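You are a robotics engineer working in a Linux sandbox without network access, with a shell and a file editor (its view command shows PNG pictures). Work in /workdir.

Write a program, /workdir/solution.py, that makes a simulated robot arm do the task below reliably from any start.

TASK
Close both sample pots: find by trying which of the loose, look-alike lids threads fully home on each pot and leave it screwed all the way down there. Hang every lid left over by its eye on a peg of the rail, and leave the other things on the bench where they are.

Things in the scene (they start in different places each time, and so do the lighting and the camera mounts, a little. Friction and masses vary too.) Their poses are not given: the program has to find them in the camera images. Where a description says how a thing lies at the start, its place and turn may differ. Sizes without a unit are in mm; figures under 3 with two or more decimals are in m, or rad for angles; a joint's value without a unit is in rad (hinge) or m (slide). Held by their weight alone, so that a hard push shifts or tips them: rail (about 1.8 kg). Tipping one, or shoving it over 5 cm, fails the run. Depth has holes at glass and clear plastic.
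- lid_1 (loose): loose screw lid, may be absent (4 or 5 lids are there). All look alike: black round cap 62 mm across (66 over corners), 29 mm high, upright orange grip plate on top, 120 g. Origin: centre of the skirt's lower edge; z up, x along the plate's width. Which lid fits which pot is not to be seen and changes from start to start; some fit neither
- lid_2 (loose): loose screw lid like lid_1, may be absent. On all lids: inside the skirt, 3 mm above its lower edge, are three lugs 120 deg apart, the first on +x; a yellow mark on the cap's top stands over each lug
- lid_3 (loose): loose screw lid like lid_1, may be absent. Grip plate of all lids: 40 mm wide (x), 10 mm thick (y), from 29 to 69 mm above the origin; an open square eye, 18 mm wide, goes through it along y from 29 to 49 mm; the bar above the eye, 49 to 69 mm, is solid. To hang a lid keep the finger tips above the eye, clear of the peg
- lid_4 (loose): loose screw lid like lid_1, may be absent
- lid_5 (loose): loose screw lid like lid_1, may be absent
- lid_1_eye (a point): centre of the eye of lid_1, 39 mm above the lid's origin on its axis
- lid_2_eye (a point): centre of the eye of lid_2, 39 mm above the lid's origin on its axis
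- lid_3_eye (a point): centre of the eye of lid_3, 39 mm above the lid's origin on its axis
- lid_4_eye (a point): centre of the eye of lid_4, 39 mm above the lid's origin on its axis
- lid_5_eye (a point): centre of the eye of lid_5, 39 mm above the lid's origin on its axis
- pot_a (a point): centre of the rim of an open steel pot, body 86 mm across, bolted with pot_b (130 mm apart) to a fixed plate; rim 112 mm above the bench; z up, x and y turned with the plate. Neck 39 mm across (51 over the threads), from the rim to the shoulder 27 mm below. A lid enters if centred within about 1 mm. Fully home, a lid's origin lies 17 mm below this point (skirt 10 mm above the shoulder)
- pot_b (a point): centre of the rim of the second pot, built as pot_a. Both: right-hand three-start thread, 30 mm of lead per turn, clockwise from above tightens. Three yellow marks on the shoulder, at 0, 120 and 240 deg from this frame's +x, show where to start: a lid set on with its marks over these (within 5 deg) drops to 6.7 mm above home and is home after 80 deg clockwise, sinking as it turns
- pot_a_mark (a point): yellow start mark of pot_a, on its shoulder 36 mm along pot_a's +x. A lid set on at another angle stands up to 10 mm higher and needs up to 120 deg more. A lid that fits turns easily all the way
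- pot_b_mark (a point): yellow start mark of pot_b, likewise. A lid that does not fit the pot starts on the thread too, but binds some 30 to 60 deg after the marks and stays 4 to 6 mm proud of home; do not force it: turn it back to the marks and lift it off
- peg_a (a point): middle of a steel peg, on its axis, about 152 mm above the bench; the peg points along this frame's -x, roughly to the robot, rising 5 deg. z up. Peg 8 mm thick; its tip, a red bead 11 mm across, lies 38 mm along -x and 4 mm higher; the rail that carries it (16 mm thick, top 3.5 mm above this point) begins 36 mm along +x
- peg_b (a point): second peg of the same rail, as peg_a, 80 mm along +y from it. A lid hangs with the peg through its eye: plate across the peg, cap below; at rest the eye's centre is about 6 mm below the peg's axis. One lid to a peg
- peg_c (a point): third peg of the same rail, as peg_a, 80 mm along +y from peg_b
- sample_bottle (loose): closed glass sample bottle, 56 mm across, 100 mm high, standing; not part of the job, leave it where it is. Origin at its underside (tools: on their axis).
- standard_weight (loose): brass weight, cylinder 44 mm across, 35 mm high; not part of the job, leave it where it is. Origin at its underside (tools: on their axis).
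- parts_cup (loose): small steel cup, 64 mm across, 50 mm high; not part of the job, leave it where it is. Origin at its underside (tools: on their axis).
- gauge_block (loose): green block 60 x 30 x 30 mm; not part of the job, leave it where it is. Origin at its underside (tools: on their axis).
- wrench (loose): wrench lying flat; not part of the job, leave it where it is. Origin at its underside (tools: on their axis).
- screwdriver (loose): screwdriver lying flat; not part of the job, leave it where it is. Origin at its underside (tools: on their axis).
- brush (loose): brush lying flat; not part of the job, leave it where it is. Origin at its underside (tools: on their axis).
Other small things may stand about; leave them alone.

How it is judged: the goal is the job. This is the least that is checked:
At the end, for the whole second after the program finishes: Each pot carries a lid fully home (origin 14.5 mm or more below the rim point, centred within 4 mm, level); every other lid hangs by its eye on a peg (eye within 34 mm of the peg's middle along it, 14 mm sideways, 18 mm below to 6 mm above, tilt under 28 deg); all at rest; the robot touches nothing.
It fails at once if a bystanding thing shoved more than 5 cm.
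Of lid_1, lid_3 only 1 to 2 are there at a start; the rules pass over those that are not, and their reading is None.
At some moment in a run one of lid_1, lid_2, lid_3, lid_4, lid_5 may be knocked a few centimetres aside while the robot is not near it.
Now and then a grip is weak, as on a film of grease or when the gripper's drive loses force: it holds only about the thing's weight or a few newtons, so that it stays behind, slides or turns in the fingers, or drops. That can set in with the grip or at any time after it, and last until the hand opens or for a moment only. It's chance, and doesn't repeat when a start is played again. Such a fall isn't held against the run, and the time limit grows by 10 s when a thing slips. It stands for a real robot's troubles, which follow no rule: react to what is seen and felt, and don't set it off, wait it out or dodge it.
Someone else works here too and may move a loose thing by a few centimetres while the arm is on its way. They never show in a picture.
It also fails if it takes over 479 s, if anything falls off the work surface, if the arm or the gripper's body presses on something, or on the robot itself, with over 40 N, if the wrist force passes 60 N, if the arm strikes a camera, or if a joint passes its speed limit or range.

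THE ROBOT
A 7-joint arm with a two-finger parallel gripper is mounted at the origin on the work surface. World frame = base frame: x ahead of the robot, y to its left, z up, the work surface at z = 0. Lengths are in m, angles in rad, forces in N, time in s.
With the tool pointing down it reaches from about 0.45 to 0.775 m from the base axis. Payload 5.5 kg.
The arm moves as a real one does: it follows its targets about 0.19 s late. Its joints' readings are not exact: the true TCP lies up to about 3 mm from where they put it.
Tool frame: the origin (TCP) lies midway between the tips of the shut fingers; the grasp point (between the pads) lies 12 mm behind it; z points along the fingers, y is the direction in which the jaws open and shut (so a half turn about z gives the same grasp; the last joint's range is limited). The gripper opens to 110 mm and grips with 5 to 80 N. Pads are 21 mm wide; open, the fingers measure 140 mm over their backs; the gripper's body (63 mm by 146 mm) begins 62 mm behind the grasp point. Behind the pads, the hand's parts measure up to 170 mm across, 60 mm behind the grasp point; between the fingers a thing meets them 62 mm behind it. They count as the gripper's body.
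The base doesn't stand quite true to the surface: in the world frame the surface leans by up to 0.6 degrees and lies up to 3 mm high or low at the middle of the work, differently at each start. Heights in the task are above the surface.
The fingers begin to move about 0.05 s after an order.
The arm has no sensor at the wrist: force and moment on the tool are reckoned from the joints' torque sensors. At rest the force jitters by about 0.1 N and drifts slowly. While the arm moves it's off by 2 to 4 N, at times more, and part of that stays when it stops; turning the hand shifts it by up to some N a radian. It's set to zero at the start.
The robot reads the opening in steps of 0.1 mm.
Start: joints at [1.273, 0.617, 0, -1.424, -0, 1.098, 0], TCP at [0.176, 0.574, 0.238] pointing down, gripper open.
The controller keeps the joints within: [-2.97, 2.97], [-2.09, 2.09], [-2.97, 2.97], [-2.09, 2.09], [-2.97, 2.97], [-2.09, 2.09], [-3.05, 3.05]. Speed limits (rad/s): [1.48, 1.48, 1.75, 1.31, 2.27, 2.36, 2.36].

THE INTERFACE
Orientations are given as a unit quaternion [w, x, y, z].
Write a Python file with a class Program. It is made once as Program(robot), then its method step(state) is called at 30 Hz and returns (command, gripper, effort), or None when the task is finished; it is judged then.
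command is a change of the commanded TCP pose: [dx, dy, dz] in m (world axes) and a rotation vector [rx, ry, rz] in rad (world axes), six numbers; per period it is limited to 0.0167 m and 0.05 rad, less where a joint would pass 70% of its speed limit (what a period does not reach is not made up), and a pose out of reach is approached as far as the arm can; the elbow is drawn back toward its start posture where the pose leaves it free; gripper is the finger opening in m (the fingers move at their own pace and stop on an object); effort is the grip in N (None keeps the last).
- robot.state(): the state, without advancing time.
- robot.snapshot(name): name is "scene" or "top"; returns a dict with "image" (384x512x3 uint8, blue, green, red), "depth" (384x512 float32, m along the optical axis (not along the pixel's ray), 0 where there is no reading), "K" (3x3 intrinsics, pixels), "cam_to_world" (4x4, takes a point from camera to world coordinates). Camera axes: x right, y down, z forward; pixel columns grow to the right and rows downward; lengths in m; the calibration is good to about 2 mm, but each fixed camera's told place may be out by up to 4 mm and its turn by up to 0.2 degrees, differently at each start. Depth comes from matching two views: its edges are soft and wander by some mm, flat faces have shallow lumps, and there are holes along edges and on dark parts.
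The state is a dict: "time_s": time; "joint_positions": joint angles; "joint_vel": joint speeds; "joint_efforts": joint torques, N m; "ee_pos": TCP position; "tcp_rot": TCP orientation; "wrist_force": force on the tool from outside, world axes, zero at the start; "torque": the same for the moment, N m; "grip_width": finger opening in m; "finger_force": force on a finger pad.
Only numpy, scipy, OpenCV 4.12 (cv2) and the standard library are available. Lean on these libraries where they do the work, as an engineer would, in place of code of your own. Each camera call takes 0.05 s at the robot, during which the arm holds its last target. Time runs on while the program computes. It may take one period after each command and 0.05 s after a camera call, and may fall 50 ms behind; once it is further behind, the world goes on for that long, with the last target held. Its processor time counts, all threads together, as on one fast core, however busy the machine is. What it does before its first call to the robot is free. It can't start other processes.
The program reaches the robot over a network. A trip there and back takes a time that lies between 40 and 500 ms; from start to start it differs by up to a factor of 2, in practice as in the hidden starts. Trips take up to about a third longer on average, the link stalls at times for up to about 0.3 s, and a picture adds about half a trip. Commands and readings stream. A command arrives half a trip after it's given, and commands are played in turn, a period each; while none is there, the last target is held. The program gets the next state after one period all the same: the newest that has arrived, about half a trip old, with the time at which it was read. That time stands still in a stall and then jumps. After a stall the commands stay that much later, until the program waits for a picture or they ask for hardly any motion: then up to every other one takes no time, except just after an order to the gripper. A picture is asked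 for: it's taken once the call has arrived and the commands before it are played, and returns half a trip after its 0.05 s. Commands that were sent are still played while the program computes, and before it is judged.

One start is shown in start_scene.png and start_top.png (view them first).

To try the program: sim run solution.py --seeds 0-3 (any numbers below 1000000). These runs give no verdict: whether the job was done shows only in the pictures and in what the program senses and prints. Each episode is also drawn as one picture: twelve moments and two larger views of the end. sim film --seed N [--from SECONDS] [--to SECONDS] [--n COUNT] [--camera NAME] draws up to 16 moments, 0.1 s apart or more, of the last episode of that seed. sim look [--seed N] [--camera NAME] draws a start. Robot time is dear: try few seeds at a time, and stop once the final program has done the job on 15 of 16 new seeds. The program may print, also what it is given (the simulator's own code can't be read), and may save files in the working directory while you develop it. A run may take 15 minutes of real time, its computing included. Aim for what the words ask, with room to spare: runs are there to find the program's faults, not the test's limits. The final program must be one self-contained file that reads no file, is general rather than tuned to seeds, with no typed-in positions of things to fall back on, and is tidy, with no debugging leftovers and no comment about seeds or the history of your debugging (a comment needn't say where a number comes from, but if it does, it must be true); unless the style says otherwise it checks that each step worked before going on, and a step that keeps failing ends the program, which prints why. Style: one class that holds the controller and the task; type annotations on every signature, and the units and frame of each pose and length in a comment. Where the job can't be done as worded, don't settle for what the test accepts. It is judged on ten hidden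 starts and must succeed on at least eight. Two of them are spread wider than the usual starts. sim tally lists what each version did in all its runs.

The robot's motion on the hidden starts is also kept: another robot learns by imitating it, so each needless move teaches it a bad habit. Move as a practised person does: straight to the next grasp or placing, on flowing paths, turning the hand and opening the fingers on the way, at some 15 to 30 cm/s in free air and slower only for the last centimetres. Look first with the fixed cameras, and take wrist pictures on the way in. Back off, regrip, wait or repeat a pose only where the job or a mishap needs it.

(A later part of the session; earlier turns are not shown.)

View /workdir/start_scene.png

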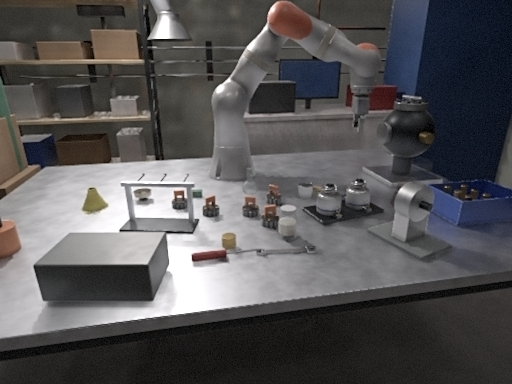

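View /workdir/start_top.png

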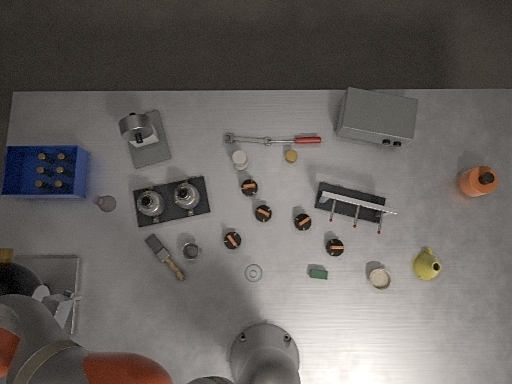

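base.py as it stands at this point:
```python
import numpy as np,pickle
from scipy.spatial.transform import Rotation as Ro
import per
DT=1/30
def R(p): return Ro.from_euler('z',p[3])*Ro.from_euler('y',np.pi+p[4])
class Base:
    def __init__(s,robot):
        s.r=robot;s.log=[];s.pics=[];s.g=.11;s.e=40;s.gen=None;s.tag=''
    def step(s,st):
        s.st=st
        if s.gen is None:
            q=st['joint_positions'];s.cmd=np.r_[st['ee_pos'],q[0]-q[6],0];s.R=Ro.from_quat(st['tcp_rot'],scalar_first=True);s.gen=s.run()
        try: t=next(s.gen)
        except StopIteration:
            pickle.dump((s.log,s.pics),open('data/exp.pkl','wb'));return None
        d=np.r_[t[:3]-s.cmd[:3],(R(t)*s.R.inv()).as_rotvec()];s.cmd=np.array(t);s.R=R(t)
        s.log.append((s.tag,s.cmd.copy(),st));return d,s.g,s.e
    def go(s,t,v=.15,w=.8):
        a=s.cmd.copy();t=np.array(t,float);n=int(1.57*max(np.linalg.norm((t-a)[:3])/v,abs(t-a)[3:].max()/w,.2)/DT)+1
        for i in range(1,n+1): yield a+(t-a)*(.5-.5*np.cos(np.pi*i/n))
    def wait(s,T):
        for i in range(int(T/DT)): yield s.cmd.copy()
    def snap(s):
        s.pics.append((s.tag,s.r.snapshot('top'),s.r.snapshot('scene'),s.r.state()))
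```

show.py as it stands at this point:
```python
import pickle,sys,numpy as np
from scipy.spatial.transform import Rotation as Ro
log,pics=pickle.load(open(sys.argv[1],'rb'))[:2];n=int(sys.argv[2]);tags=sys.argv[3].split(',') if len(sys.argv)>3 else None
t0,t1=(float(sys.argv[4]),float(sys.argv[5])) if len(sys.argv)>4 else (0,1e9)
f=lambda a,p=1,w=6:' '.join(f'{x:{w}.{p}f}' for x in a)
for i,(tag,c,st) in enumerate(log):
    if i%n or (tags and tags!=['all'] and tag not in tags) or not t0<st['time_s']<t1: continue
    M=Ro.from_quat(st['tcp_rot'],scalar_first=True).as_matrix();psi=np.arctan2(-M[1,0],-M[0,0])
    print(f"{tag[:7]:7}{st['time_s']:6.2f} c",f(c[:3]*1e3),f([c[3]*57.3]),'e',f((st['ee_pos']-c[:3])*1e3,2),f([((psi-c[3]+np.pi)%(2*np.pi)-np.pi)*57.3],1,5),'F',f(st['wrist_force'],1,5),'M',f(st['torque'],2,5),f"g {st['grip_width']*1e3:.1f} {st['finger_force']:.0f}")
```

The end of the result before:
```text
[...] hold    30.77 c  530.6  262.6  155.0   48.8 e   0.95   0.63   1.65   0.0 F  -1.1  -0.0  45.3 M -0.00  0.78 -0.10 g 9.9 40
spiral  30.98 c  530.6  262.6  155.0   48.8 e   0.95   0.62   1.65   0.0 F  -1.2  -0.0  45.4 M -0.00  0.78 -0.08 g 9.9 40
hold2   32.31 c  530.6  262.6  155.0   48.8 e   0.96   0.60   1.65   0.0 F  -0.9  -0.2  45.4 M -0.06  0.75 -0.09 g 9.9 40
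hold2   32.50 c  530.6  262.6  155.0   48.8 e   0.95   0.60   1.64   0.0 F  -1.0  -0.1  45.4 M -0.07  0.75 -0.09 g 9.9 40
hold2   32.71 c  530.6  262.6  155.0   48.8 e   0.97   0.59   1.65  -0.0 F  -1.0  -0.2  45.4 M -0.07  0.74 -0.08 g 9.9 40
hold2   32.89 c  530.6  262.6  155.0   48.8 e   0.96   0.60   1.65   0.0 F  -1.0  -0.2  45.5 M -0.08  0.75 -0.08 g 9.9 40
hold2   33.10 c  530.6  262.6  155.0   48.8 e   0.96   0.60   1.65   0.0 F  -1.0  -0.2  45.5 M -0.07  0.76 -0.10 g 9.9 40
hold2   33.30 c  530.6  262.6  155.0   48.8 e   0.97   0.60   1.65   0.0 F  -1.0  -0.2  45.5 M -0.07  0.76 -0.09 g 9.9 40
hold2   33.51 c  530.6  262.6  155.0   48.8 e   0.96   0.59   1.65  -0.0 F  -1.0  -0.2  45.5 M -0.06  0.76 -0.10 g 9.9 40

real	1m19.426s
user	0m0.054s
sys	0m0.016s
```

```bash
cd /workdir; cp data/exp.pkl data/e1.pkl; python3 show.py data/exp.pkl 1 close 12.5 12.95; python3 -c "
import pickle,cv2,numpy as np
log,pics=pickle.load(open('data/exp.pkl','rb'))
rows=[np.hstack([p[1]['image'][130:290,110:310],p[2]['image'][100:260,190:390]]) for p in pics[1:7]]
cv2.imwrite('pics/z.png',cv2.resize(np.vstack([np.hstack(rows[k:k+2]) for k in (0,2,4)]),None,fx=2.5,fy=2.5,interpolation=cv2.INTER_CUBIC))"
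```

View /workdir/pics/z.png

View /workdir/pics/film_14_0.png

```text
close   12.53 c  548.3   78.3   55.8  -31.5 e  -0.01  -0.01  -0.00   0.0 F   4.1  -7.9  -0.4 M -1.34 -0.70  0.42 g 50.1 0
close   12.55 c  548.3   78.3   55.8  -31.5 e   0.00  -0.01   0.01   0.0 F   4.2  -7.9  -0.4 M -1.33 -0.73  0.42 g 46.9 0
close   12.58 c  548.3   78.3   55.8  -31.5 e  -0.00  -0.01   0.00   0.0 F   4.2  -7.9  -0.5 M -1.33 -0.72  0.42 g 38.5 0
close   12.62 c  548.3   78.3   55.8  -31.5 e  -0.01  -0.01  -0.00   0.0 F   4.2  -7.9  -0.4 M -1.33 -0.72  0.43 g 24.0 0
close   12.66 c  548.3   78.3   55.8  -31.5 e  -0.01  -0.01  -0.00   0.0 F   1.9 -10.2   1.0 M -1.62 -0.45  0.43 g 12.4 0
close   12.67 c  548.3   78.3   55.8  -31.5 e  -0.01  -0.02   0.00   0.0 F   3.6  -8.4  -0.1 M -1.42 -0.66  0.42 g 10.4 0
close   12.71 c  548.3   78.3   55.8  -31.5 e  -0.01  -0.01  -0.02   0.0 F   4.0  -7.9  -1.2 M -1.33 -0.72  0.42 g 9.7 40
close   12.73 c  548.3   78.3   55.8  -31.5 e  -0.02  -0.01  -0.02  -0.0 F   4.1  -8.0  -1.1 M -1.34 -0.74  0.41 g 9.7 40
close   12.77 c  548.3   78.3   55.8  -31.5 e  -0.03  -0.01  -0.03   0.0 F   4.2  -8.0  -1.0 M -1.35 -0.74  0.41 g 9.7 40
close   12.82 c  548.3   78.3   55.8  -31.5 e  -0.02  -0.02  -0.02  -0.0 F   4.2  -7.9  -1.1 M -1.33 -0.74  0.42 g 9.7 40
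close   12.86 c  548.3   78.3   55.8  -31.5 e  -0.03  -0.02  -0.02   0.0 F   4.2  -8.0  -1.0 M -1.34 -0.74  0.42 g 9.7 40
close   12.88 c  548.3   78.3   55.8  -31.5 e  -0.02  -0.02  -0.02   0.0 F   4.2  -7.9  -1.1 M -1.34 -0.73  0.41 g 9.7 40
close   12.92 c  548.3   78.3   55.8  -31.5 e  -0.01  -0.02  -0.02  -0.0 F   4.2  -8.0  -1.1 M -1.34 -0.74  0.43 g 9.7 40
```

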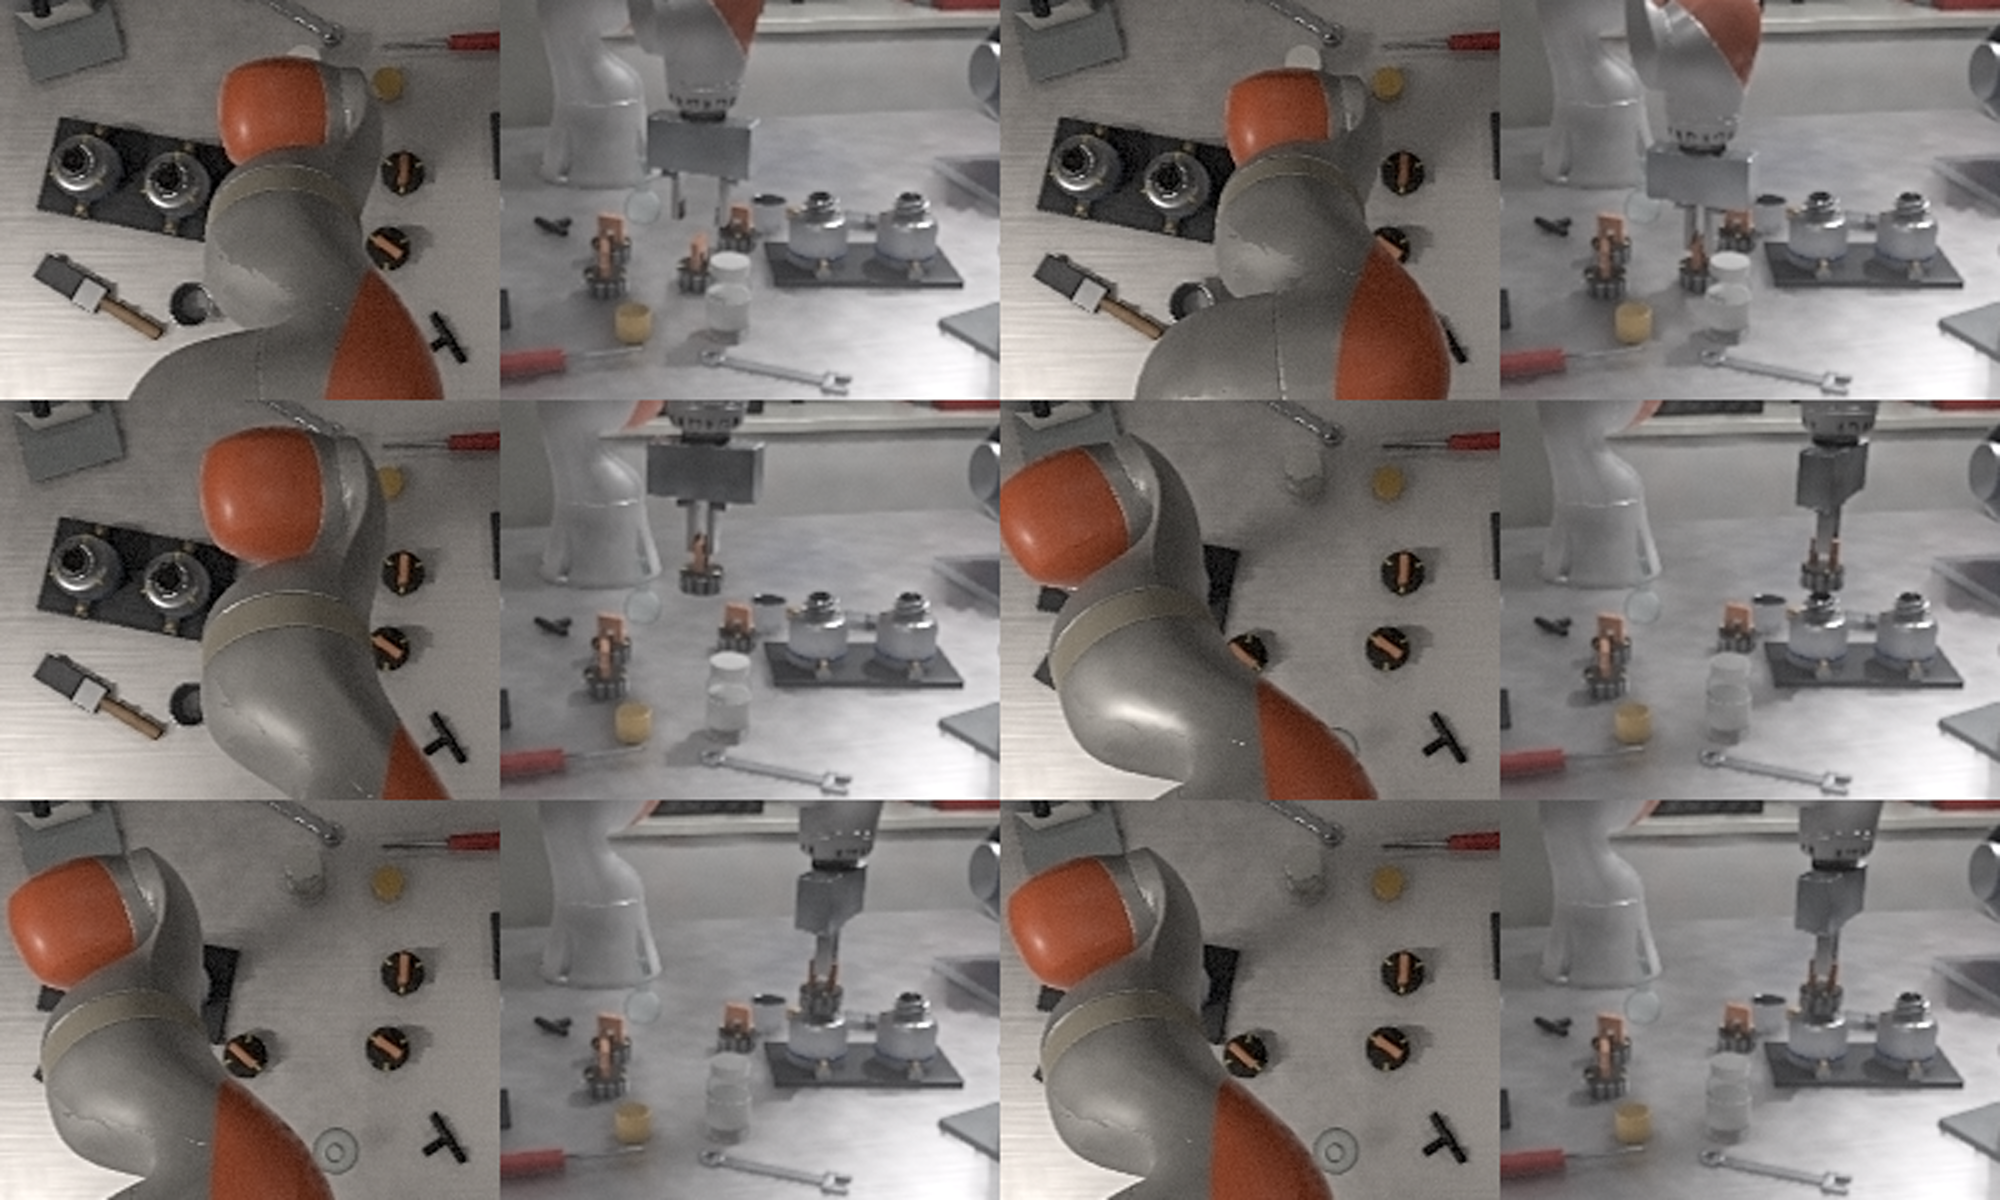

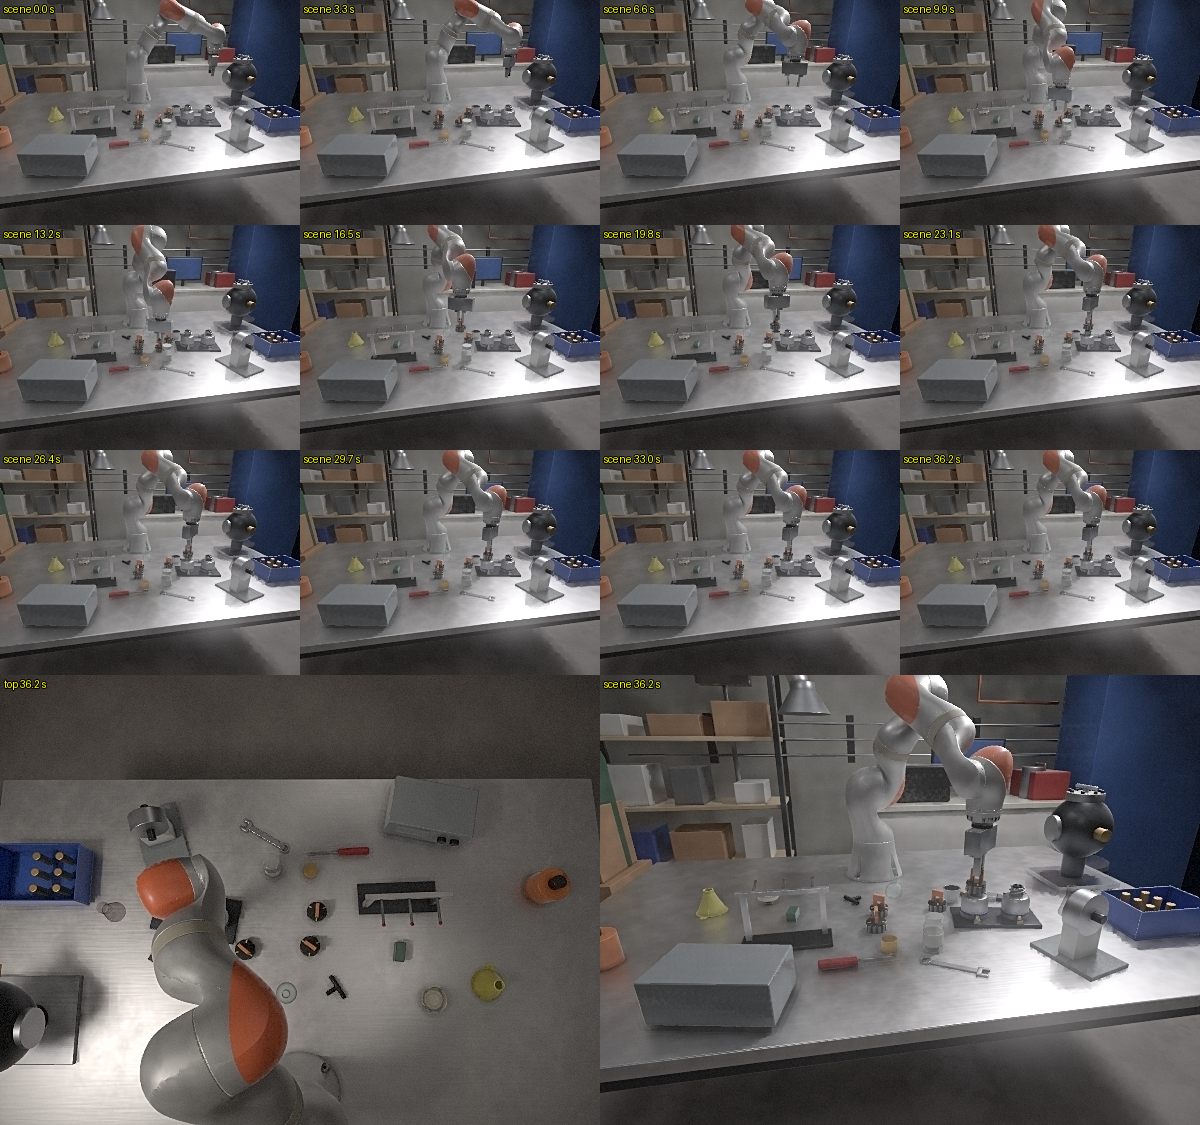

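```bash
cd /workdir; cat > e2.py <<'E'
import sys;sys.path.insert(0,'/workdir')
from base import *
class Program(Base):
    def W(s):
        F=s.st['wrist_force'];return np.r_[F,s.st['torque']-np.cross([0,0,-.168],F)]
    def avg(s,n=6):
        a=[]
        for i in range(n): a.append(s.W());yield s.cmd.copy()
        return np.mean(a,0)
    def touch(s,zmin,v=.003):
        f0=yield from s.avg()
        while s.W()[2]-f0[2]<4 and s.cmd[2]>zmin: yield s.cmd-[0,0,v*DT,0,0]
        if s.cmd[2]>zmin:
            c=s.cmd.copy();c[2]=s.st['ee_pos'][2]-.0006;yield c
        yield from s.wait(.8)
        f=yield from s.avg()
        return f-f0
    def run(s):
        np.set_printoptions(precision=2,suppress=True,linewidth=150)
        s.snap();_,top,sc,_=s.pics[0];raw=per.plane(top);tab=(raw+per.plane(sc))/2*[1,1,.2]
        L=[per.fit_lid(top,tab,p) for p in per.find_lids(top,tab)];l=L[1];pots=per.find_pots(top,tab,raw)
        pot=per.place(tab,pots,[0,-.065,.112])
        psi=(l[2]+np.pi/2)%np.pi-np.pi/2;z=per.bench(tab,l)+.053
        s.g=.05;s.tag='fly'
        yield from s.go([.5,.3,.24,psi,0],.3);yield from s.go([l[0],l[1],.1,psi,0],.3)
        s.tag='down';yield from s.go([l[0],l[1],z,psi,0],.08);yield from s.wait(.3)
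        s.tag='close';s.g=0;yield from s.wait(.5)
        s.tag='lift';yield from s.go([l[0],l[1],.2,psi,0])
        d=(pots[2]-l[2]+np.pi/3)%(2*np.pi/3)-np.pi/3;psi+=d
        if psi<.2: psi+=2*np.pi/3
        z0=pot[2]+.053
        s.tag='carry';yield from s.go([pot[0],pot[1],z0+.01,psi,0],.3)
        print('psi',psi,'potyaw',pots[2])
        for r in (.002,.004,.007):
            for a in range(0,360,60):
                o=r*np.array([np.cos(a/57.3),np.sin(a/57.3)])+[0,.0007]
                s.tag=f'm';yield from s.go([*(pot[:2]+o),z0+.001,psi,0],.03);yield from s.wait(.4)
                s.tag=f't{r*1e3:.0f}_{a}';w=yield from s.touch(z0-.0105)
                print(r,a,'depth %.1f'%((z0-s.st['ee_pos'][2])*1e3),w,'e',(s.st['ee_pos']-s.cmd[:3])*1e3,s.st['grip_width'])
                s.tag='up';yield from s.go([*s.cmd[:2],z0+.001,psi,0],.03)
        for k in (0,1):
            pot=per.place(tab,pots,[0,-.065+.13*k,.112]);z0=pot[2]+.053
            yield from s.go([pot[0],pot[1]+.0007,z0+.01,psi,0]);yield from s.go([pot[0],pot[1]+.0007,z0+.001,psi,0]);yield from s.wait(.5)
            f0=yield from s.avg()
            s.tag='seat';w=yield from s.touch(z0-.014);print('seat',(z0-s.st['ee_pos'][2])*1e3,w)
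            if z0-s.st['ee_pos'][2]<.008: break
            s.tag='screw';c0=s.cmd.copy()
            while psi-s.cmd[3]<1.8:
                w=s.W()-f0
                if abs(w[5])>.45 or np.linalg.norm(w[:3])>30: break
                da=.25*DT;yield s.cmd+[0,0,-da*.03/2/np.pi+np.clip(w[2]-4,-10,10)*DT/16000*.8,-da,0]
            s.tag='stop';yield from s.wait(1);s.snap()
            s.tag='unscrew'
            while s.cmd[3]<psi:
                w=s.W()-f0;da=.3*DT;yield s.cmd+[0,0,da*.03/2/np.pi+np.clip(w[2]-4,-10,10)*DT/16000*.8,da,0]
            yield from s.wait(.5)
            s.tag='off';yield from s.go(s.cmd+[0,0,.003,0,0],.005);yield from s.go([*s.cmd[:2],z0+.015,psi,0],.02)
E
sim run e2.py --seeds 0-0; cp data/exp.pkl data/e2.pkl
sed -i "s/f(st\['torque'\],2,5)/f(st['torque']-np.cross([0,0,-.168],st['wrist_force']),2,5)/" show.py;  python3 show.py data/exp.pkl 6 screw,stop,unscrew,off
```

```text
seed 0: ran (137.35 s, 0.47 s of it while the program computed)
  peaks (forces smoothed over 0.04 s; joint_speed as a share of its limit): {'wrist_N': 32.8, 'joint_speed': 0.33}; upsets: ['lid_2 knocked at 52.8 s']
  printed:
    psi 0.8519951493233808 potyaw -0.19520240187321725
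    0.002 0 depth 4.5 [-6.31 -1.44  1.4  -0.07  0.5   0.12] e [-0.52 -0.14 -0.17] 0.009724
    0.002 60 depth 4.9 [-3.76 -0.52  1.98 -0.14  0.36  0.16] e [-0.47 -0.14 -0.18] 0.009724
    0.002 120 depth 10.6 [-0.89 -0.86  1.71 -0.08 -0.04 -0.06] e [-0.02 -0.02 -0.04] 0.009724
    0.002 180 depth 10.6 [ 0.32 -0.06  2.5  -0.1  -0.06  0.01] e [-0.04 -0.02 -0.05] 0.009724
    0.002 240 depth 5.6 [-0.92  1.44  4.08  0.2   0.09 -0.01] e [-0.04  0.22  0.07] 0.009724
    0.002 300 depth 5.6 [-1.96  3.2   4.53  0.3   0.22  0.04] e [-0.12  0.27  0.08] 0.009724
    0.004 0 depth 2.0 [ 0.32 -0.22  8.52 -0.13  0.19  0.01] e [0.14 0.05 0.25] 0.009724
    0.004 60 depth 2.1 [ 0.44  0.4   8.4  -0.14  0.21  0.02] e [0.13 0.06 0.25] 0.009724
    0.004 120 depth 10.6 [-2.18 -0.94  3.86 -0.2   0.04 -0.05] e [-0.09 -0.12 -0.02] 0.009724
    0.004 180 depth 10.6 [ 0.08 -0.76  2.74 -0.04 -0.03 -0.02] e [0.01 0.   0.02] 0.009724
    0.004 240 depth 4.0 [0.45 2.9  4.24 0.29 0.   0.03] e [0.03 0.33 0.12] 0.009724
    0.004 300 depth 2.5 [-0.71  1.63  4.31  0.22  0.12  0.04] e [-0.07  0.2   0.08] 0.009724
    0.007 0 depth 2.7 [ 1.53  4.03  5.02  0.26 -0.07 -0.02] e [0.23 0.34 0.22] 0.009724
    0.007 60 depth 2.2 [-0.11  0.87 11.17 -0.18  0.22 -0.01] e [0.2  0.11 0.36] 0.009724
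    0.007 120 depth 4.3 [ 2.08 -1.94  3.57 -0.3  -0.17  0.05] e [ 0.22 -0.19  0.08] 0.009724
    0.007 180 depth 5.9 [ 2.81 -0.95  2.36 -0.1  -0.32 -0.03] e [ 0.37 -0.14  0.14] 0.009724
    0.007 240 depth 1.7 [ 0.96  2.23  4.69  0.31 -0.05 -0.  ] e [0.16 0.25 0.19] 0.009724
    0.007 300 depth 1.7 [-0.81 -2.7  10.07  0.01  0.14  0.05] e [ 0.13 -0.11  0.28] 0.009724
    seat 11.254887517713724 [-1.17  1.15  8.53 -0.05  0.28 -0.03]
    seat 11.518342384652685 [-4.98  2.34  7.17  0.08  0.56 -0.06]
seed 0 drawn, picture: /workdir/pics/film_15_0.png
1 run
screw  104.72 c  530.6  263.3  157.6   46.4 e   0.03   0.16   0.41   2.4 F   0.9   1.6   6.8 M -0.02  0.29  0.06 g 9.7 40
screw  104.92 c  530.6  263.3  157.4   43.6 e   0.03   0.16   0.60   5.3 F   0.9   1.5   6.9 M -0.00  0.28  0.07 g 9.7 40
screw  105.12 c  530.6  263.3  157.2   40.7 e   0.05   0.16   0.76   7.4 F   1.3   1.4   7.0 M -0.06  0.25  0.12 g 9.7 40
screw  105.32 c  530.6  263.3  157.0   37.8 e   0.08   0.11   0.76   7.9 F   2.6   0.3   7.2 M -0.10  0.17  0.12 g 9.7 40
screw  105.52 c  530.6  263.3  156.8   35.0 e   0.13   0.04   0.77   7.9 F   3.3  -0.7   6.4 M -0.10  0.15  0.13 g 9.7 40
screw  105.70 c  530.6  263.3  156.6   32.1 e   0.14   0.01   0.80   8.2 F   3.6  -1.1   7.9 M -0.14  0.13  0.16 g 9.7 40
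screw  105.92 c  530.6  263.3  156.5   29.2 e   0.17  -0.04   0.82   8.0 F   3.6  -2.1  10.3 M -0.20  0.13  0.21 g 9.7 40
screw  106.12 c  530.6  263.3  156.3   26.4 e   0.21  -0.10   0.84   7.9 F   2.8  -3.0  11.8 M -0.23  0.13  0.19 g 9.7 40
screw  106.31 c  530.6  263.3  156.2   23.5 e   0.26  -0.14   0.88   8.1 F   2.9  -4.1  14.5 M -0.28  0.14  0.20 g 9.7 40
screw  106.51 c  530.6  263.3  156.0   20.6 e   0.30  -0.17   0.92   8.1 F   2.7  -5.4  17.2 M -0.37  0.13  0.20 g 9.7 40
screw  106.71 c  530.6  263.3  155.9   17.8 e   0.36  -0.23   0.97   8.1 F   2.4  -6.7  19.5 M -0.45  0.16  0.20 g 9.7 40
screw  106.91 c  530.6  263.3  155.7   14.9 e   0.40  -0.24   1.04   8.1 F   2.3  -7.4  21.0 M -0.46  0.16  0.22 g 9.7 40
screw  107.12 c  530.6  263.3  155.6   12.1 e   0.44  -0.27   1.11   8.1 F   2.8  -8.6  23.1 M -0.50  0.19  0.25 g 9.7 40
screw  107.31 c  530.6  263.3  155.5    9.2 e   0.47  -0.29   1.17   8.2 F   3.1 -10.1  24.8 M -0.55  0.22  0.30 g 9.7 40
stop   107.51 c  530.6  263.3  155.4    7.8 e   0.50  -0.33   1.16   6.7 F   2.6 -10.4  27.5 M -0.62  0.25  0.30 g 9.7 40
stop   107.71 c  530.6  263.3  155.4    7.8 e   0.53  -0.37   1.09   3.9 F   1.7 -11.5  29.8 M -0.69  0.31  0.30 g 9.7 40
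stop   107.91 c  530.6  263.3  155.4    7.8 e   0.55  -0.39   1.02   1.1 F   1.8 -12.8  32.2 M -0.75  0.35  0.30 g 9.7 40
stop   108.11 c  530.6  263.3  155.4    7.8 e   0.55  -0.38   1.00   0.2 F   1.7 -13.3  32.8 M -0.75  0.38  0.34 g 9.7 40
stop   108.32 c  530.6  263.3  155.4    7.8 e   0.56  -0.39   0.98  -0.0 F   1.4 -13.2  33.0 M -0.77  0.38  0.32 g 9.7 40
unscrew109.65 c  530.6  263.3  155.6    9.5 e   0.58  -0.42   0.80  -1.7 F   1.7 -13.6  33.0 M -0.80  0.34  0.32 g 9.7 40
unscrew109.85 c  530.6  263.3  156.0   12.9 e   0.58  -0.42   0.42  -5.2 F   1.7 -13.6  33.0 M -0.79  0.35  0.33 g 9.7 40
unscrew110.04 c  530.6  263.3  156.4   16.3 e   0.54  -0.38   0.04  -8.3 F   1.2 -13.2  31.9 M -0.72  0.38  0.28 g 9.7 40
unscrew110.25 c  530.6  263.3  156.8   19.8 e   0.44  -0.33  -0.19  -9.2 F   1.1 -11.4  27.0 M -0.58  0.35  0.23 g 9.7 40
unscrew110.45 c  530.6  263.3  157.1   23.2 e   0.37  -0.25  -0.37  -9.4 F   2.2  -8.6  21.3 M -0.45  0.25  0.22 g 9.7 40
unscrew110.63 c  530.6  263.3  157.5   26.7 e   0.30  -0.19  -0.57  -9.7 F   3.1  -6.9  15.5 M -0.31  0.15  0.20 g 9.7 40
unscrew110.84 c  530.6  263.3  157.9   30.1 e   0.22  -0.10  -0.71  -9.6 F   3.9  -5.0   9.9 M -0.19  0.07  0.18 g 9.7 40
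unscrew111.05 c  530.6  263.3  158.2   33.5 e   0.07   0.02  -0.83  -9.4 F   3.2  -1.5   4.5 M -0.05  0.05  0.15 g 9.7 40
unscrew111.25 c  530.6  263.3  158.5   37.0 e  -0.09   0.00  -0.91  -9.4 F   2.7  -1.6  -0.5 M -0.02  0.03  0.13 g 9.7 40
unscrew111.45 c  530.6  263.3  158.8   40.4 e  -0.08  -0.06  -0.84  -9.4 F   3.4  -1.5  -1.4 M -0.02  0.01  0.16 g 9.7 40
unscrew111.64 c  530.6  263.3  159.0   43.9 e  -0.06  -0.03  -0.77  -9.5 F   3.0  -1.3  -1.6 M  0.04  0.01  0.12 g 9.7 40
unscrew111.84 c  530.6  263.3  159.3   47.3 e  -0.05  -0.03  -0.75  -9.6 F   2.4  -1.2  -2.2 M  0.04  0.01  0.09 g 9.7 40
unscrew112.03 c  530.6  263.3  159.4   49.0 e  -0.05  -0.04  -0.64  -8.2 F   2.1  -0.3  -2.6 M  0.07  0.02  0.08 g 9.7 40
unscrew112.24 c  530.6  263.3  159.4   49.0 e  -0.04  -0.03  -0.37  -4.7 F   2.5   0.1  -1.6 M  0.03  0.01  0.11 g 9.7 40
unscrew112.43 c  530.6  263.3  159.4   49.0 e  -0.08   0.02  -0.15  -1.5 F   1.4   1.2  -2.2 M  0.12  0.09  0.10 g 9.7 40
off    112.64 c  530.6  263.3  159.7   49.0 e  -0.13   0.07  -0.38  -0.2 F   1.4   1.3  -2.4 M  0.17  0.11  0.08 g 9.7 40
off    112.83 c  530.6  263.3  160.5   49.0 e  -0.13   0.07  -1.15  -0.0 F   1.3   1.5  -2.6 M  0.17  0.11  0.09 g 9.7 40
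off    113.05 c  530.6  263.3  161.4   49.0 e  -0.15   0.06  -2.06   0.0 F   1.3   1.5  -2.8 M  0.15  0.11  0.09 g 9.7 40
off    113.23 c  530.6  263.3  162.2   49.0 e  -0.15   0.06  -2.42   0.0 F   1.3   1.3  -3.0 M  0.16  0.14  0.10 g 9.7 40
off    113.44 c  530.6  263.3  162.4   49.0 e  -0.15   0.06  -1.83   0.0 F   1.1   1.1  -3.1 M  0.17  0.12  0.08 g 9.7 40
off    113.63 c  530.6  263.3  163.3   49.0 e  -0.15   0.05  -1.91   0.0 F   1.2   1.1  -3.0 M  0.16  0.12  0.09 g 9.7 40
off    113.83 c  530.6  263.3  165.6   49.0 e  -0.14   0.05  -3.53   0.0 F   1.4   1.1  -2.9 M  0.15  0.12  0.09 g 9.7 40
off    114.05 c  530.6  263.3  168.8   49.0 e  -0.11   0.05  -6.30   0.1 F   1.7   0.9  -2.7 M  0.15  0.09  0.10 g 9.7 40
off    114.23 c  530.6  263.3  172.7   48.9 e  -0.09  -0.00  -9.01   0.1 F   2.2   0.1  -2.6 M  0.07  0.05  0.10 g 9.7 40
off    114.45 c  530.6  263.3  176.6   48.9 e  -0.05  -0.04 -10.35   0.1 F   2.2   0.2  -2.6 M  0.06  0.04  0.10 g 9.7 40
off    114.63 c  530.6  263.3  180.1   48.9 e  -0.04  -0.03 -10.81   0.1 F   2.6   0.2  -2.6 M  0.07  0.04  0.11 g 9.7 40
off    114.84 c  530.6  263.3  182.7   48.8 e  -0.04  -0.02  -9.48   0.1 F   2.4   0.0  -2.7 M  0.06  0.03  0.10 g 9.7 40
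off    115.05 c  530.6  263.3  184.1   48.8 e  -0.03  -0.03  -6.92   0.1 F   2.2   0.4  -2.5 M  0.07  0.03  0.11 g 9.7 40
off    115.24 c  531.0  264.9  184.2   48.8 e  -0.36  -1.71  -3.87   0.0 F   2.0   0.7  -2.8 M  0.08  0.05  0.10 g 9.7 40
off    115.44 c  533.5  277.8  183.8   48.8 e  -2.91 -14.60  -1.06   0.0 F   2.0   0.7  -2.8 M  0.08  0.03  0.10 g 9.7 40
off    115.64 c  538.1  301.0  183.0   48.8 e  -7.47 -37.64   0.87   0.0 F   2.4   0.3  -2.7 M  0.09  0.03  0.11 g 9.7 40
off    115.85 c  543.7  329.5  182.1   48.8 e -12.14 -61.55   1.90  -0.0 F   2.0  -1.4  -2.1 M  0.12 -0.00  0.06 g 9.7 40
off    116.05 c  549.3  357.5  181.2   48.8 e -14.64 -74.65   2.36  -0.0 F   1.7  -2.0  -2.1 M  0.10 -0.01  0.05 g 9.7 40
off    116.16 c  553.6  379.2  180.6   48.8 e -16.48 -84.26   2.68  -0.0 F   2.1  -2.2  -1.9 M  0.07 -0.01  0.05 g 9.7 40
off    116.44 c  555.7  390.1  180.2   48.8 e -10.94 -56.72   1.90   0.0 F   1.2  -0.8  -1.4 M -0.14  0.05 -0.03 g 9.7 40
off    116.64 c  555.9  390.8  177.1   48.8 e  -8.67 -43.96   4.44   0.0 F   0.5  -2.8  -1.1 M  0.11 -0.03 -0.01 g 9.7 40
off    116.85 c  555.9  390.8  171.2   48.8 e  -5.03 -26.18   9.84  -0.0 F   1.6  -0.9  -1.0 M -0.01  0.00  0.04 g 9.7 40
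off    117.04 c  555.9  390.8  171.2   48.8 e  -1.83  -9.52   9.25   0.0 F   1.4  -0.1  -1.2 M -0.06  0.00  0.03 g 9.7 40
off    117.24 c  555.9  390.8  171.2   48.8 e  -0.36  -1.65   8.57   0.0 F   1.1  -0.7  -0.6 M -0.04  0.01  0.01 g 9.7 40
off    117.44 c  555.9  390.8  171.2   48.8 e  -0.08  -0.24   3.67   0.0 F   1.6  -0.8  -0.5 M -0.04 -0.04  0.04 g 9.7 40
screw  123.45 c  555.9  390.8  158.4   47.4 e  -0.36   0.33   0.32   1.5 F  -3.2   1.6   6.3 M  0.05  0.55 -0.02 g 9.7 40
screw  123.64 c  555.9  390.8  158.1   44.5 e  -0.36   0.33   0.52   4.3 F  -3.2   1.5   6.3 M  0.06  0.56 -0.02 g 9.7 40
screw  123.84 c  555.9  390.8  157.9   41.7 e  -0.37   0.35   0.72   7.0 F  -3.1   1.4   6.5 M  0.06  0.57  0.04 g 9.7 40
screw  124.05 c  555.9  390.8  157.7   38.8 e  -0.31   0.25   0.77   7.8 F  -2.2   1.0   6.4 M  0.02  0.52  0.07 g 9.7 40
screw  124.25 c  555.9  390.8  157.5   35.9 e  -0.23   0.18   0.79   7.9 F  -1.7  -0.3   6.1 M -0.04  0.46  0.06 g 9.7 40
screw  124.44 c  555.9  390.8  157.3   33.1 e  -0.22   0.16   0.81   8.1 F  -1.6  -0.3   6.6 M -0.05  0.42  0.09 g 9.7 40
screw  124.65 c  555.9  390.8  157.1   30.2 e  -0.21   0.15   0.80   8.0 F  -1.8  -1.3   7.7 M -0.03  0.40  0.09 g 9.7 40
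screw  124.85 c  555.9  390.8  156.9   27.3 e  -0.19   0.14   0.83   8.0 F  -1.9  -2.0   8.6 M -0.01  0.41  0.11 g 9.7 40
screw  125.05 c  555.9  390.8  156.8   24.5 e  -0.16   0.09   0.88   8.0 F  -0.9  -3.3  10.4 M -0.05  0.41  0.22 g 9.7 40
screw  125.24 c  555.9  390.8  156.6   21.6 e  -0.14   0.01   0.91   8.1 F  -1.5  -4.0  12.6 M -0.10  0.43  0.25 g 9.7 40
screw  125.45 c  555.9  390.8  156.5   18.7 e  -0.13  -0.04   0.95   8.0 F  -1.7  -5.1  15.4 M -0.17  0.49  0.31 g 9.7 40
screw  125.65 c  555.9  390.8  156.3   15.9 e  -0.10  -0.06   0.99   8.0 F  -1.0  -6.1  17.8 M -0.22  0.52  0.36 g 9.7 40
screw  125.84 c  555.9  390.8  156.2   13.0 e  -0.07  -0.05   1.04   8.1 F  -1.2  -6.5  18.8 M -0.24  0.53  0.39 g 9.7 40
screw  126.04 c  555.9  390.8  156.0   10.1 e  -0.03  -0.05   1.10   8.1 F  -1.8  -7.7  19.8 M -0.27  0.54  0.35 g 9.7 40
screw  126.25 c  555.9  390.8  155.9    7.3 e  -0.02  -0.05   1.13   8.0 F  -1.5  -8.5  20.9 M -0.34  0.55  0.39 g 9.7 40
screw  126.45 c  555.9  390.8  155.8    4.4 e  -0.00  -0.07   1.18   8.1 F  -1.3  -8.6  21.8 M -0.39  0.49  0.43 g 9.7 40
screw  126.64 c  555.9  390.8  155.6    1.5 e   0.09  -0.01   1.21   8.2 F   0.7  -7.2  21.0 M -0.29  0.49  0.31 g 9.7 40
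screw  126.85 c  555.9  390.8  155.5   -1.3 e   0.08   0.03   1.28   8.1 F  -0.9  -8.2  24.3 M -0.38  0.62  0.46 g 9.7 40
screw  127.04 c  555.9  390.8  155.4   -4.2 e   0.14   0.09   1.40   8.2 F  -1.0  -8.0  26.3 M -0.39  0.60  0.48 g 9.7 40
stop   127.24 c  555.9  390.8  155.3   -5.1 e   0.21   0.11   1.39   6.3 F  -0.6  -8.6  27.8 M -0.41  0.58  0.54 g 9.7 40
stop   127.44 c  555.9  390.8  155.3   -5.1 e   0.27   0.10   1.34   3.4 F  -0.2  -9.8  29.1 M -0.47  0.54  0.67 g 9.7 40
stop   127.65 c  555.9  390.8  155.3   -5.1 e   0.32   0.05   1.27   0.8 F   0.0 -10.6  30.4 M -0.51  0.53  0.75 g 9.9 40
stop   127.85 c  555.9  390.8  155.3   -5.1 e   0.29   0.10   1.25   0.1 F  -0.3 -10.5  30.7 M -0.53  0.53  0.74 g 9.9 40
stop   128.04 c  555.9  390.8  155.3   -5.1 e   0.29   0.09   1.25   0.0 F  -0.3 -10.5  30.8 M -0.54  0.52  0.75 g 9.9 40
unscrew129.37 c  555.9  390.8  155.6   -2.8 e   0.32   0.06   0.98  -2.3 F   0.2 -10.7  30.7 M -0.54  0.52  0.72 g 9.9 40
unscrew129.57 c  555.9  390.8  155.9    0.6 e   0.32   0.05   0.60  -5.7 F   0.2 -10.7  30.7 M -0.56  0.52  0.71 g 9.9 40
unscrew129.77 c  555.9  390.8  156.3    4.0 e   0.24   0.11   0.26  -8.5 F  -0.7 -10.2  29.5 M -0.50  0.56  0.52 g 9.7 40
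unscrew129.95 c  555.9  390.8  156.7    7.5 e   0.13   0.14  -0.01  -9.5 F  -0.5  -8.4  25.4 M -0.32  0.53  0.23 g 9.7 40
unscrew130.16 c  555.9  390.8  157.1   10.9 e   0.03   0.23  -0.22  -9.6 F  -0.5  -5.6  20.6 M -0.12  0.51  0.11 g 9.7 40
unscrew130.36 c  555.9  390.8  157.5   14.3 e  -0.11   0.37  -0.40  -9.7 F  -0.4  -3.3  16.1 M  0.01  0.51  0.10 g 9.7 40
unscrew130.56 c  555.9  390.8  157.9   17.8 e  -0.24   0.39  -0.58  -9.7 F  -1.4  -2.1  11.9 M  0.12  0.50  0.08 g 9.7 40
unscrew130.77 c  555.9  390.8  158.2   21.2 e  -0.21   0.26  -0.70  -9.5 F   0.8  -3.0   7.1 M  0.12  0.40  0.15 g 9.7 40
unscrew130.97 c  555.9  390.8  158.5   24.7 e  -0.30   0.15  -0.79  -9.5 F   0.2  -2.6   4.8 M  0.06  0.37  0.16 g 9.7 40
unscrew131.17 c  555.9  390.8  158.8   28.1 e  -0.27   0.03  -0.85  -9.5 F   1.1  -2.1   1.5 M  0.03  0.28  0.17 g 9.7 40
unscrew131.35 c  555.9  390.8  159.1   31.5 e  -0.26  -0.04  -0.89  -9.8 F   1.4  -2.2  -0.2 M -0.02  0.22  0.18 g 9.7 40
unscrew131.54 c  555.9  390.8  159.3   35.0 e  -0.29  -0.08  -0.90 -10.0 F   1.7  -1.7  -1.8 M -0.02  0.21  0.18 g 9.7 40
unscrew131.76 c  555.9  390.8  159.6   38.4 e  -0.23  -0.11  -0.82  -9.7 F   1.6  -1.3  -2.5 M  0.03  0.20  0.15 g 9.7 40
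unscrew131.96 c  555.9  390.8  159.8   41.8 e  -0.26  -0.02  -0.79  -9.7 F   1.1  -0.5  -2.5 M  0.10  0.21  0.14 g 9.7 40
unscrew132.16 c  555.9  390.8  160.0   45.3 e  -0.26   0.08  -0.77  -9.7 F   1.0   0.5  -2.3 M  0.18  0.20  0.12 g 9.7 40
unscrew132.37 c  555.9  390.8  160.2   48.7 e  -0.26   0.13  -0.74  -9.5 F   1.0   1.2  -2.0 M  0.21  0.20  0.12 g 9.7 40
unscrew132.55 c  555.9  390.8  160.3   49.3 e  -0.28   0.14  -0.56  -7.0 F   0.7   1.3  -2.5 M  0.21  0.23  0.10 g 9.7 40
unscrew132.75 c  555.9  390.8  160.3   49.3 e  -0.35   0.17  -0.35  -3.5 F  -1.1   1.6  -2.7 M  0.27  0.31  0.05 g 9.7 40
off    132.97 c  555.9  390.8  160.3   49.3 e  -0.45   0.25  -0.20  -0.6 F  -2.8   2.7  -2.6 M  0.31  0.38  0.00 g 9.7 40
off    133.17 c  555.9  390.8  160.8   49.3 e  -0.45   0.26  -0.66  -0.1 F  -3.0   2.8  -2.5 M  0.32  0.40 -0.01 g 9.7 40
off    133.37 c  555.9  390.8  161.7   49.3 e  -0.47   0.26  -1.55   0.0 F  -2.8   2.8  -2.5 M  0.31  0.39  0.00 g 9.7 40
off    133.56 c  555.9  390.8  162.6   49.3 e  -0.51   0.21  -2.37   0.0 F  -3.2   2.5  -3.4 M  0.29  0.39  0.02 g 9.7 40
off    133.76 c  555.9  390.8  163.2   49.3 e  -0.52   0.19  -2.39   0.0 F  -3.4   2.4  -3.8 M  0.27  0.40  0.03 g 9.7 40
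off    133.96 c  555.9  390.8  163.5   49.3 e  -0.51   0.20  -1.76   0.0 F  -3.1   2.5  -3.9 M  0.28  0.41  0.04 g 9.7 40
off    134.16 c  555.9  390.8  164.9   49.3 e  -0.45   0.20  -2.29   0.1 F  -2.4   2.6  -3.4 M  0.29  0.39  0.04 g 9.7 40
off    134.37 c  555.9  390.8  167.5   49.2 e  -0.38   0.20  -4.39   0.1 F  -1.9   2.5  -2.9 M  0.28  0.38  0.06 g 9.7 40
off    134.56 c  555.9  390.8  171.0   49.1 e  -0.33   0.14  -7.29   0.2 F  -1.0   1.7  -3.0 M  0.20  0.29  0.11 g 9.7 40
off    134.76 c  555.9  390.8  174.9   49.0 e  -0.20  -0.06  -9.57   0.2 F   0.4  -0.3  -3.1 M  0.08  0.16  0.11 g 9.7 40
off    134.97 c  555.9  390.8  178.7   49.0 e  -0.04  -0.03 -10.44   0.2 F   1.8   0.0  -3.5 M  0.10  0.07  0.07 g 9.7 40
off    135.17 c  555.9  390.8  182.0   48.9 e  -0.04  -0.03 -10.85   0.2 F   1.8   0.0  -3.8 M  0.11  0.06  0.07 g 9.7 40
off    135.37 c  555.9  390.8  184.2   48.8 e  -0.04  -0.04  -9.85   0.2 F   1.9   0.4  -3.5 M  0.09  0.06  0.08 g 9.7 40
off    135.56 c  555.9  390.8  185.2   48.8 e  -0.04  -0.04  -7.25   0.2 F   1.5   0.5  -3.5 M  0.11  0.06  0.08 g 9.7 40
```

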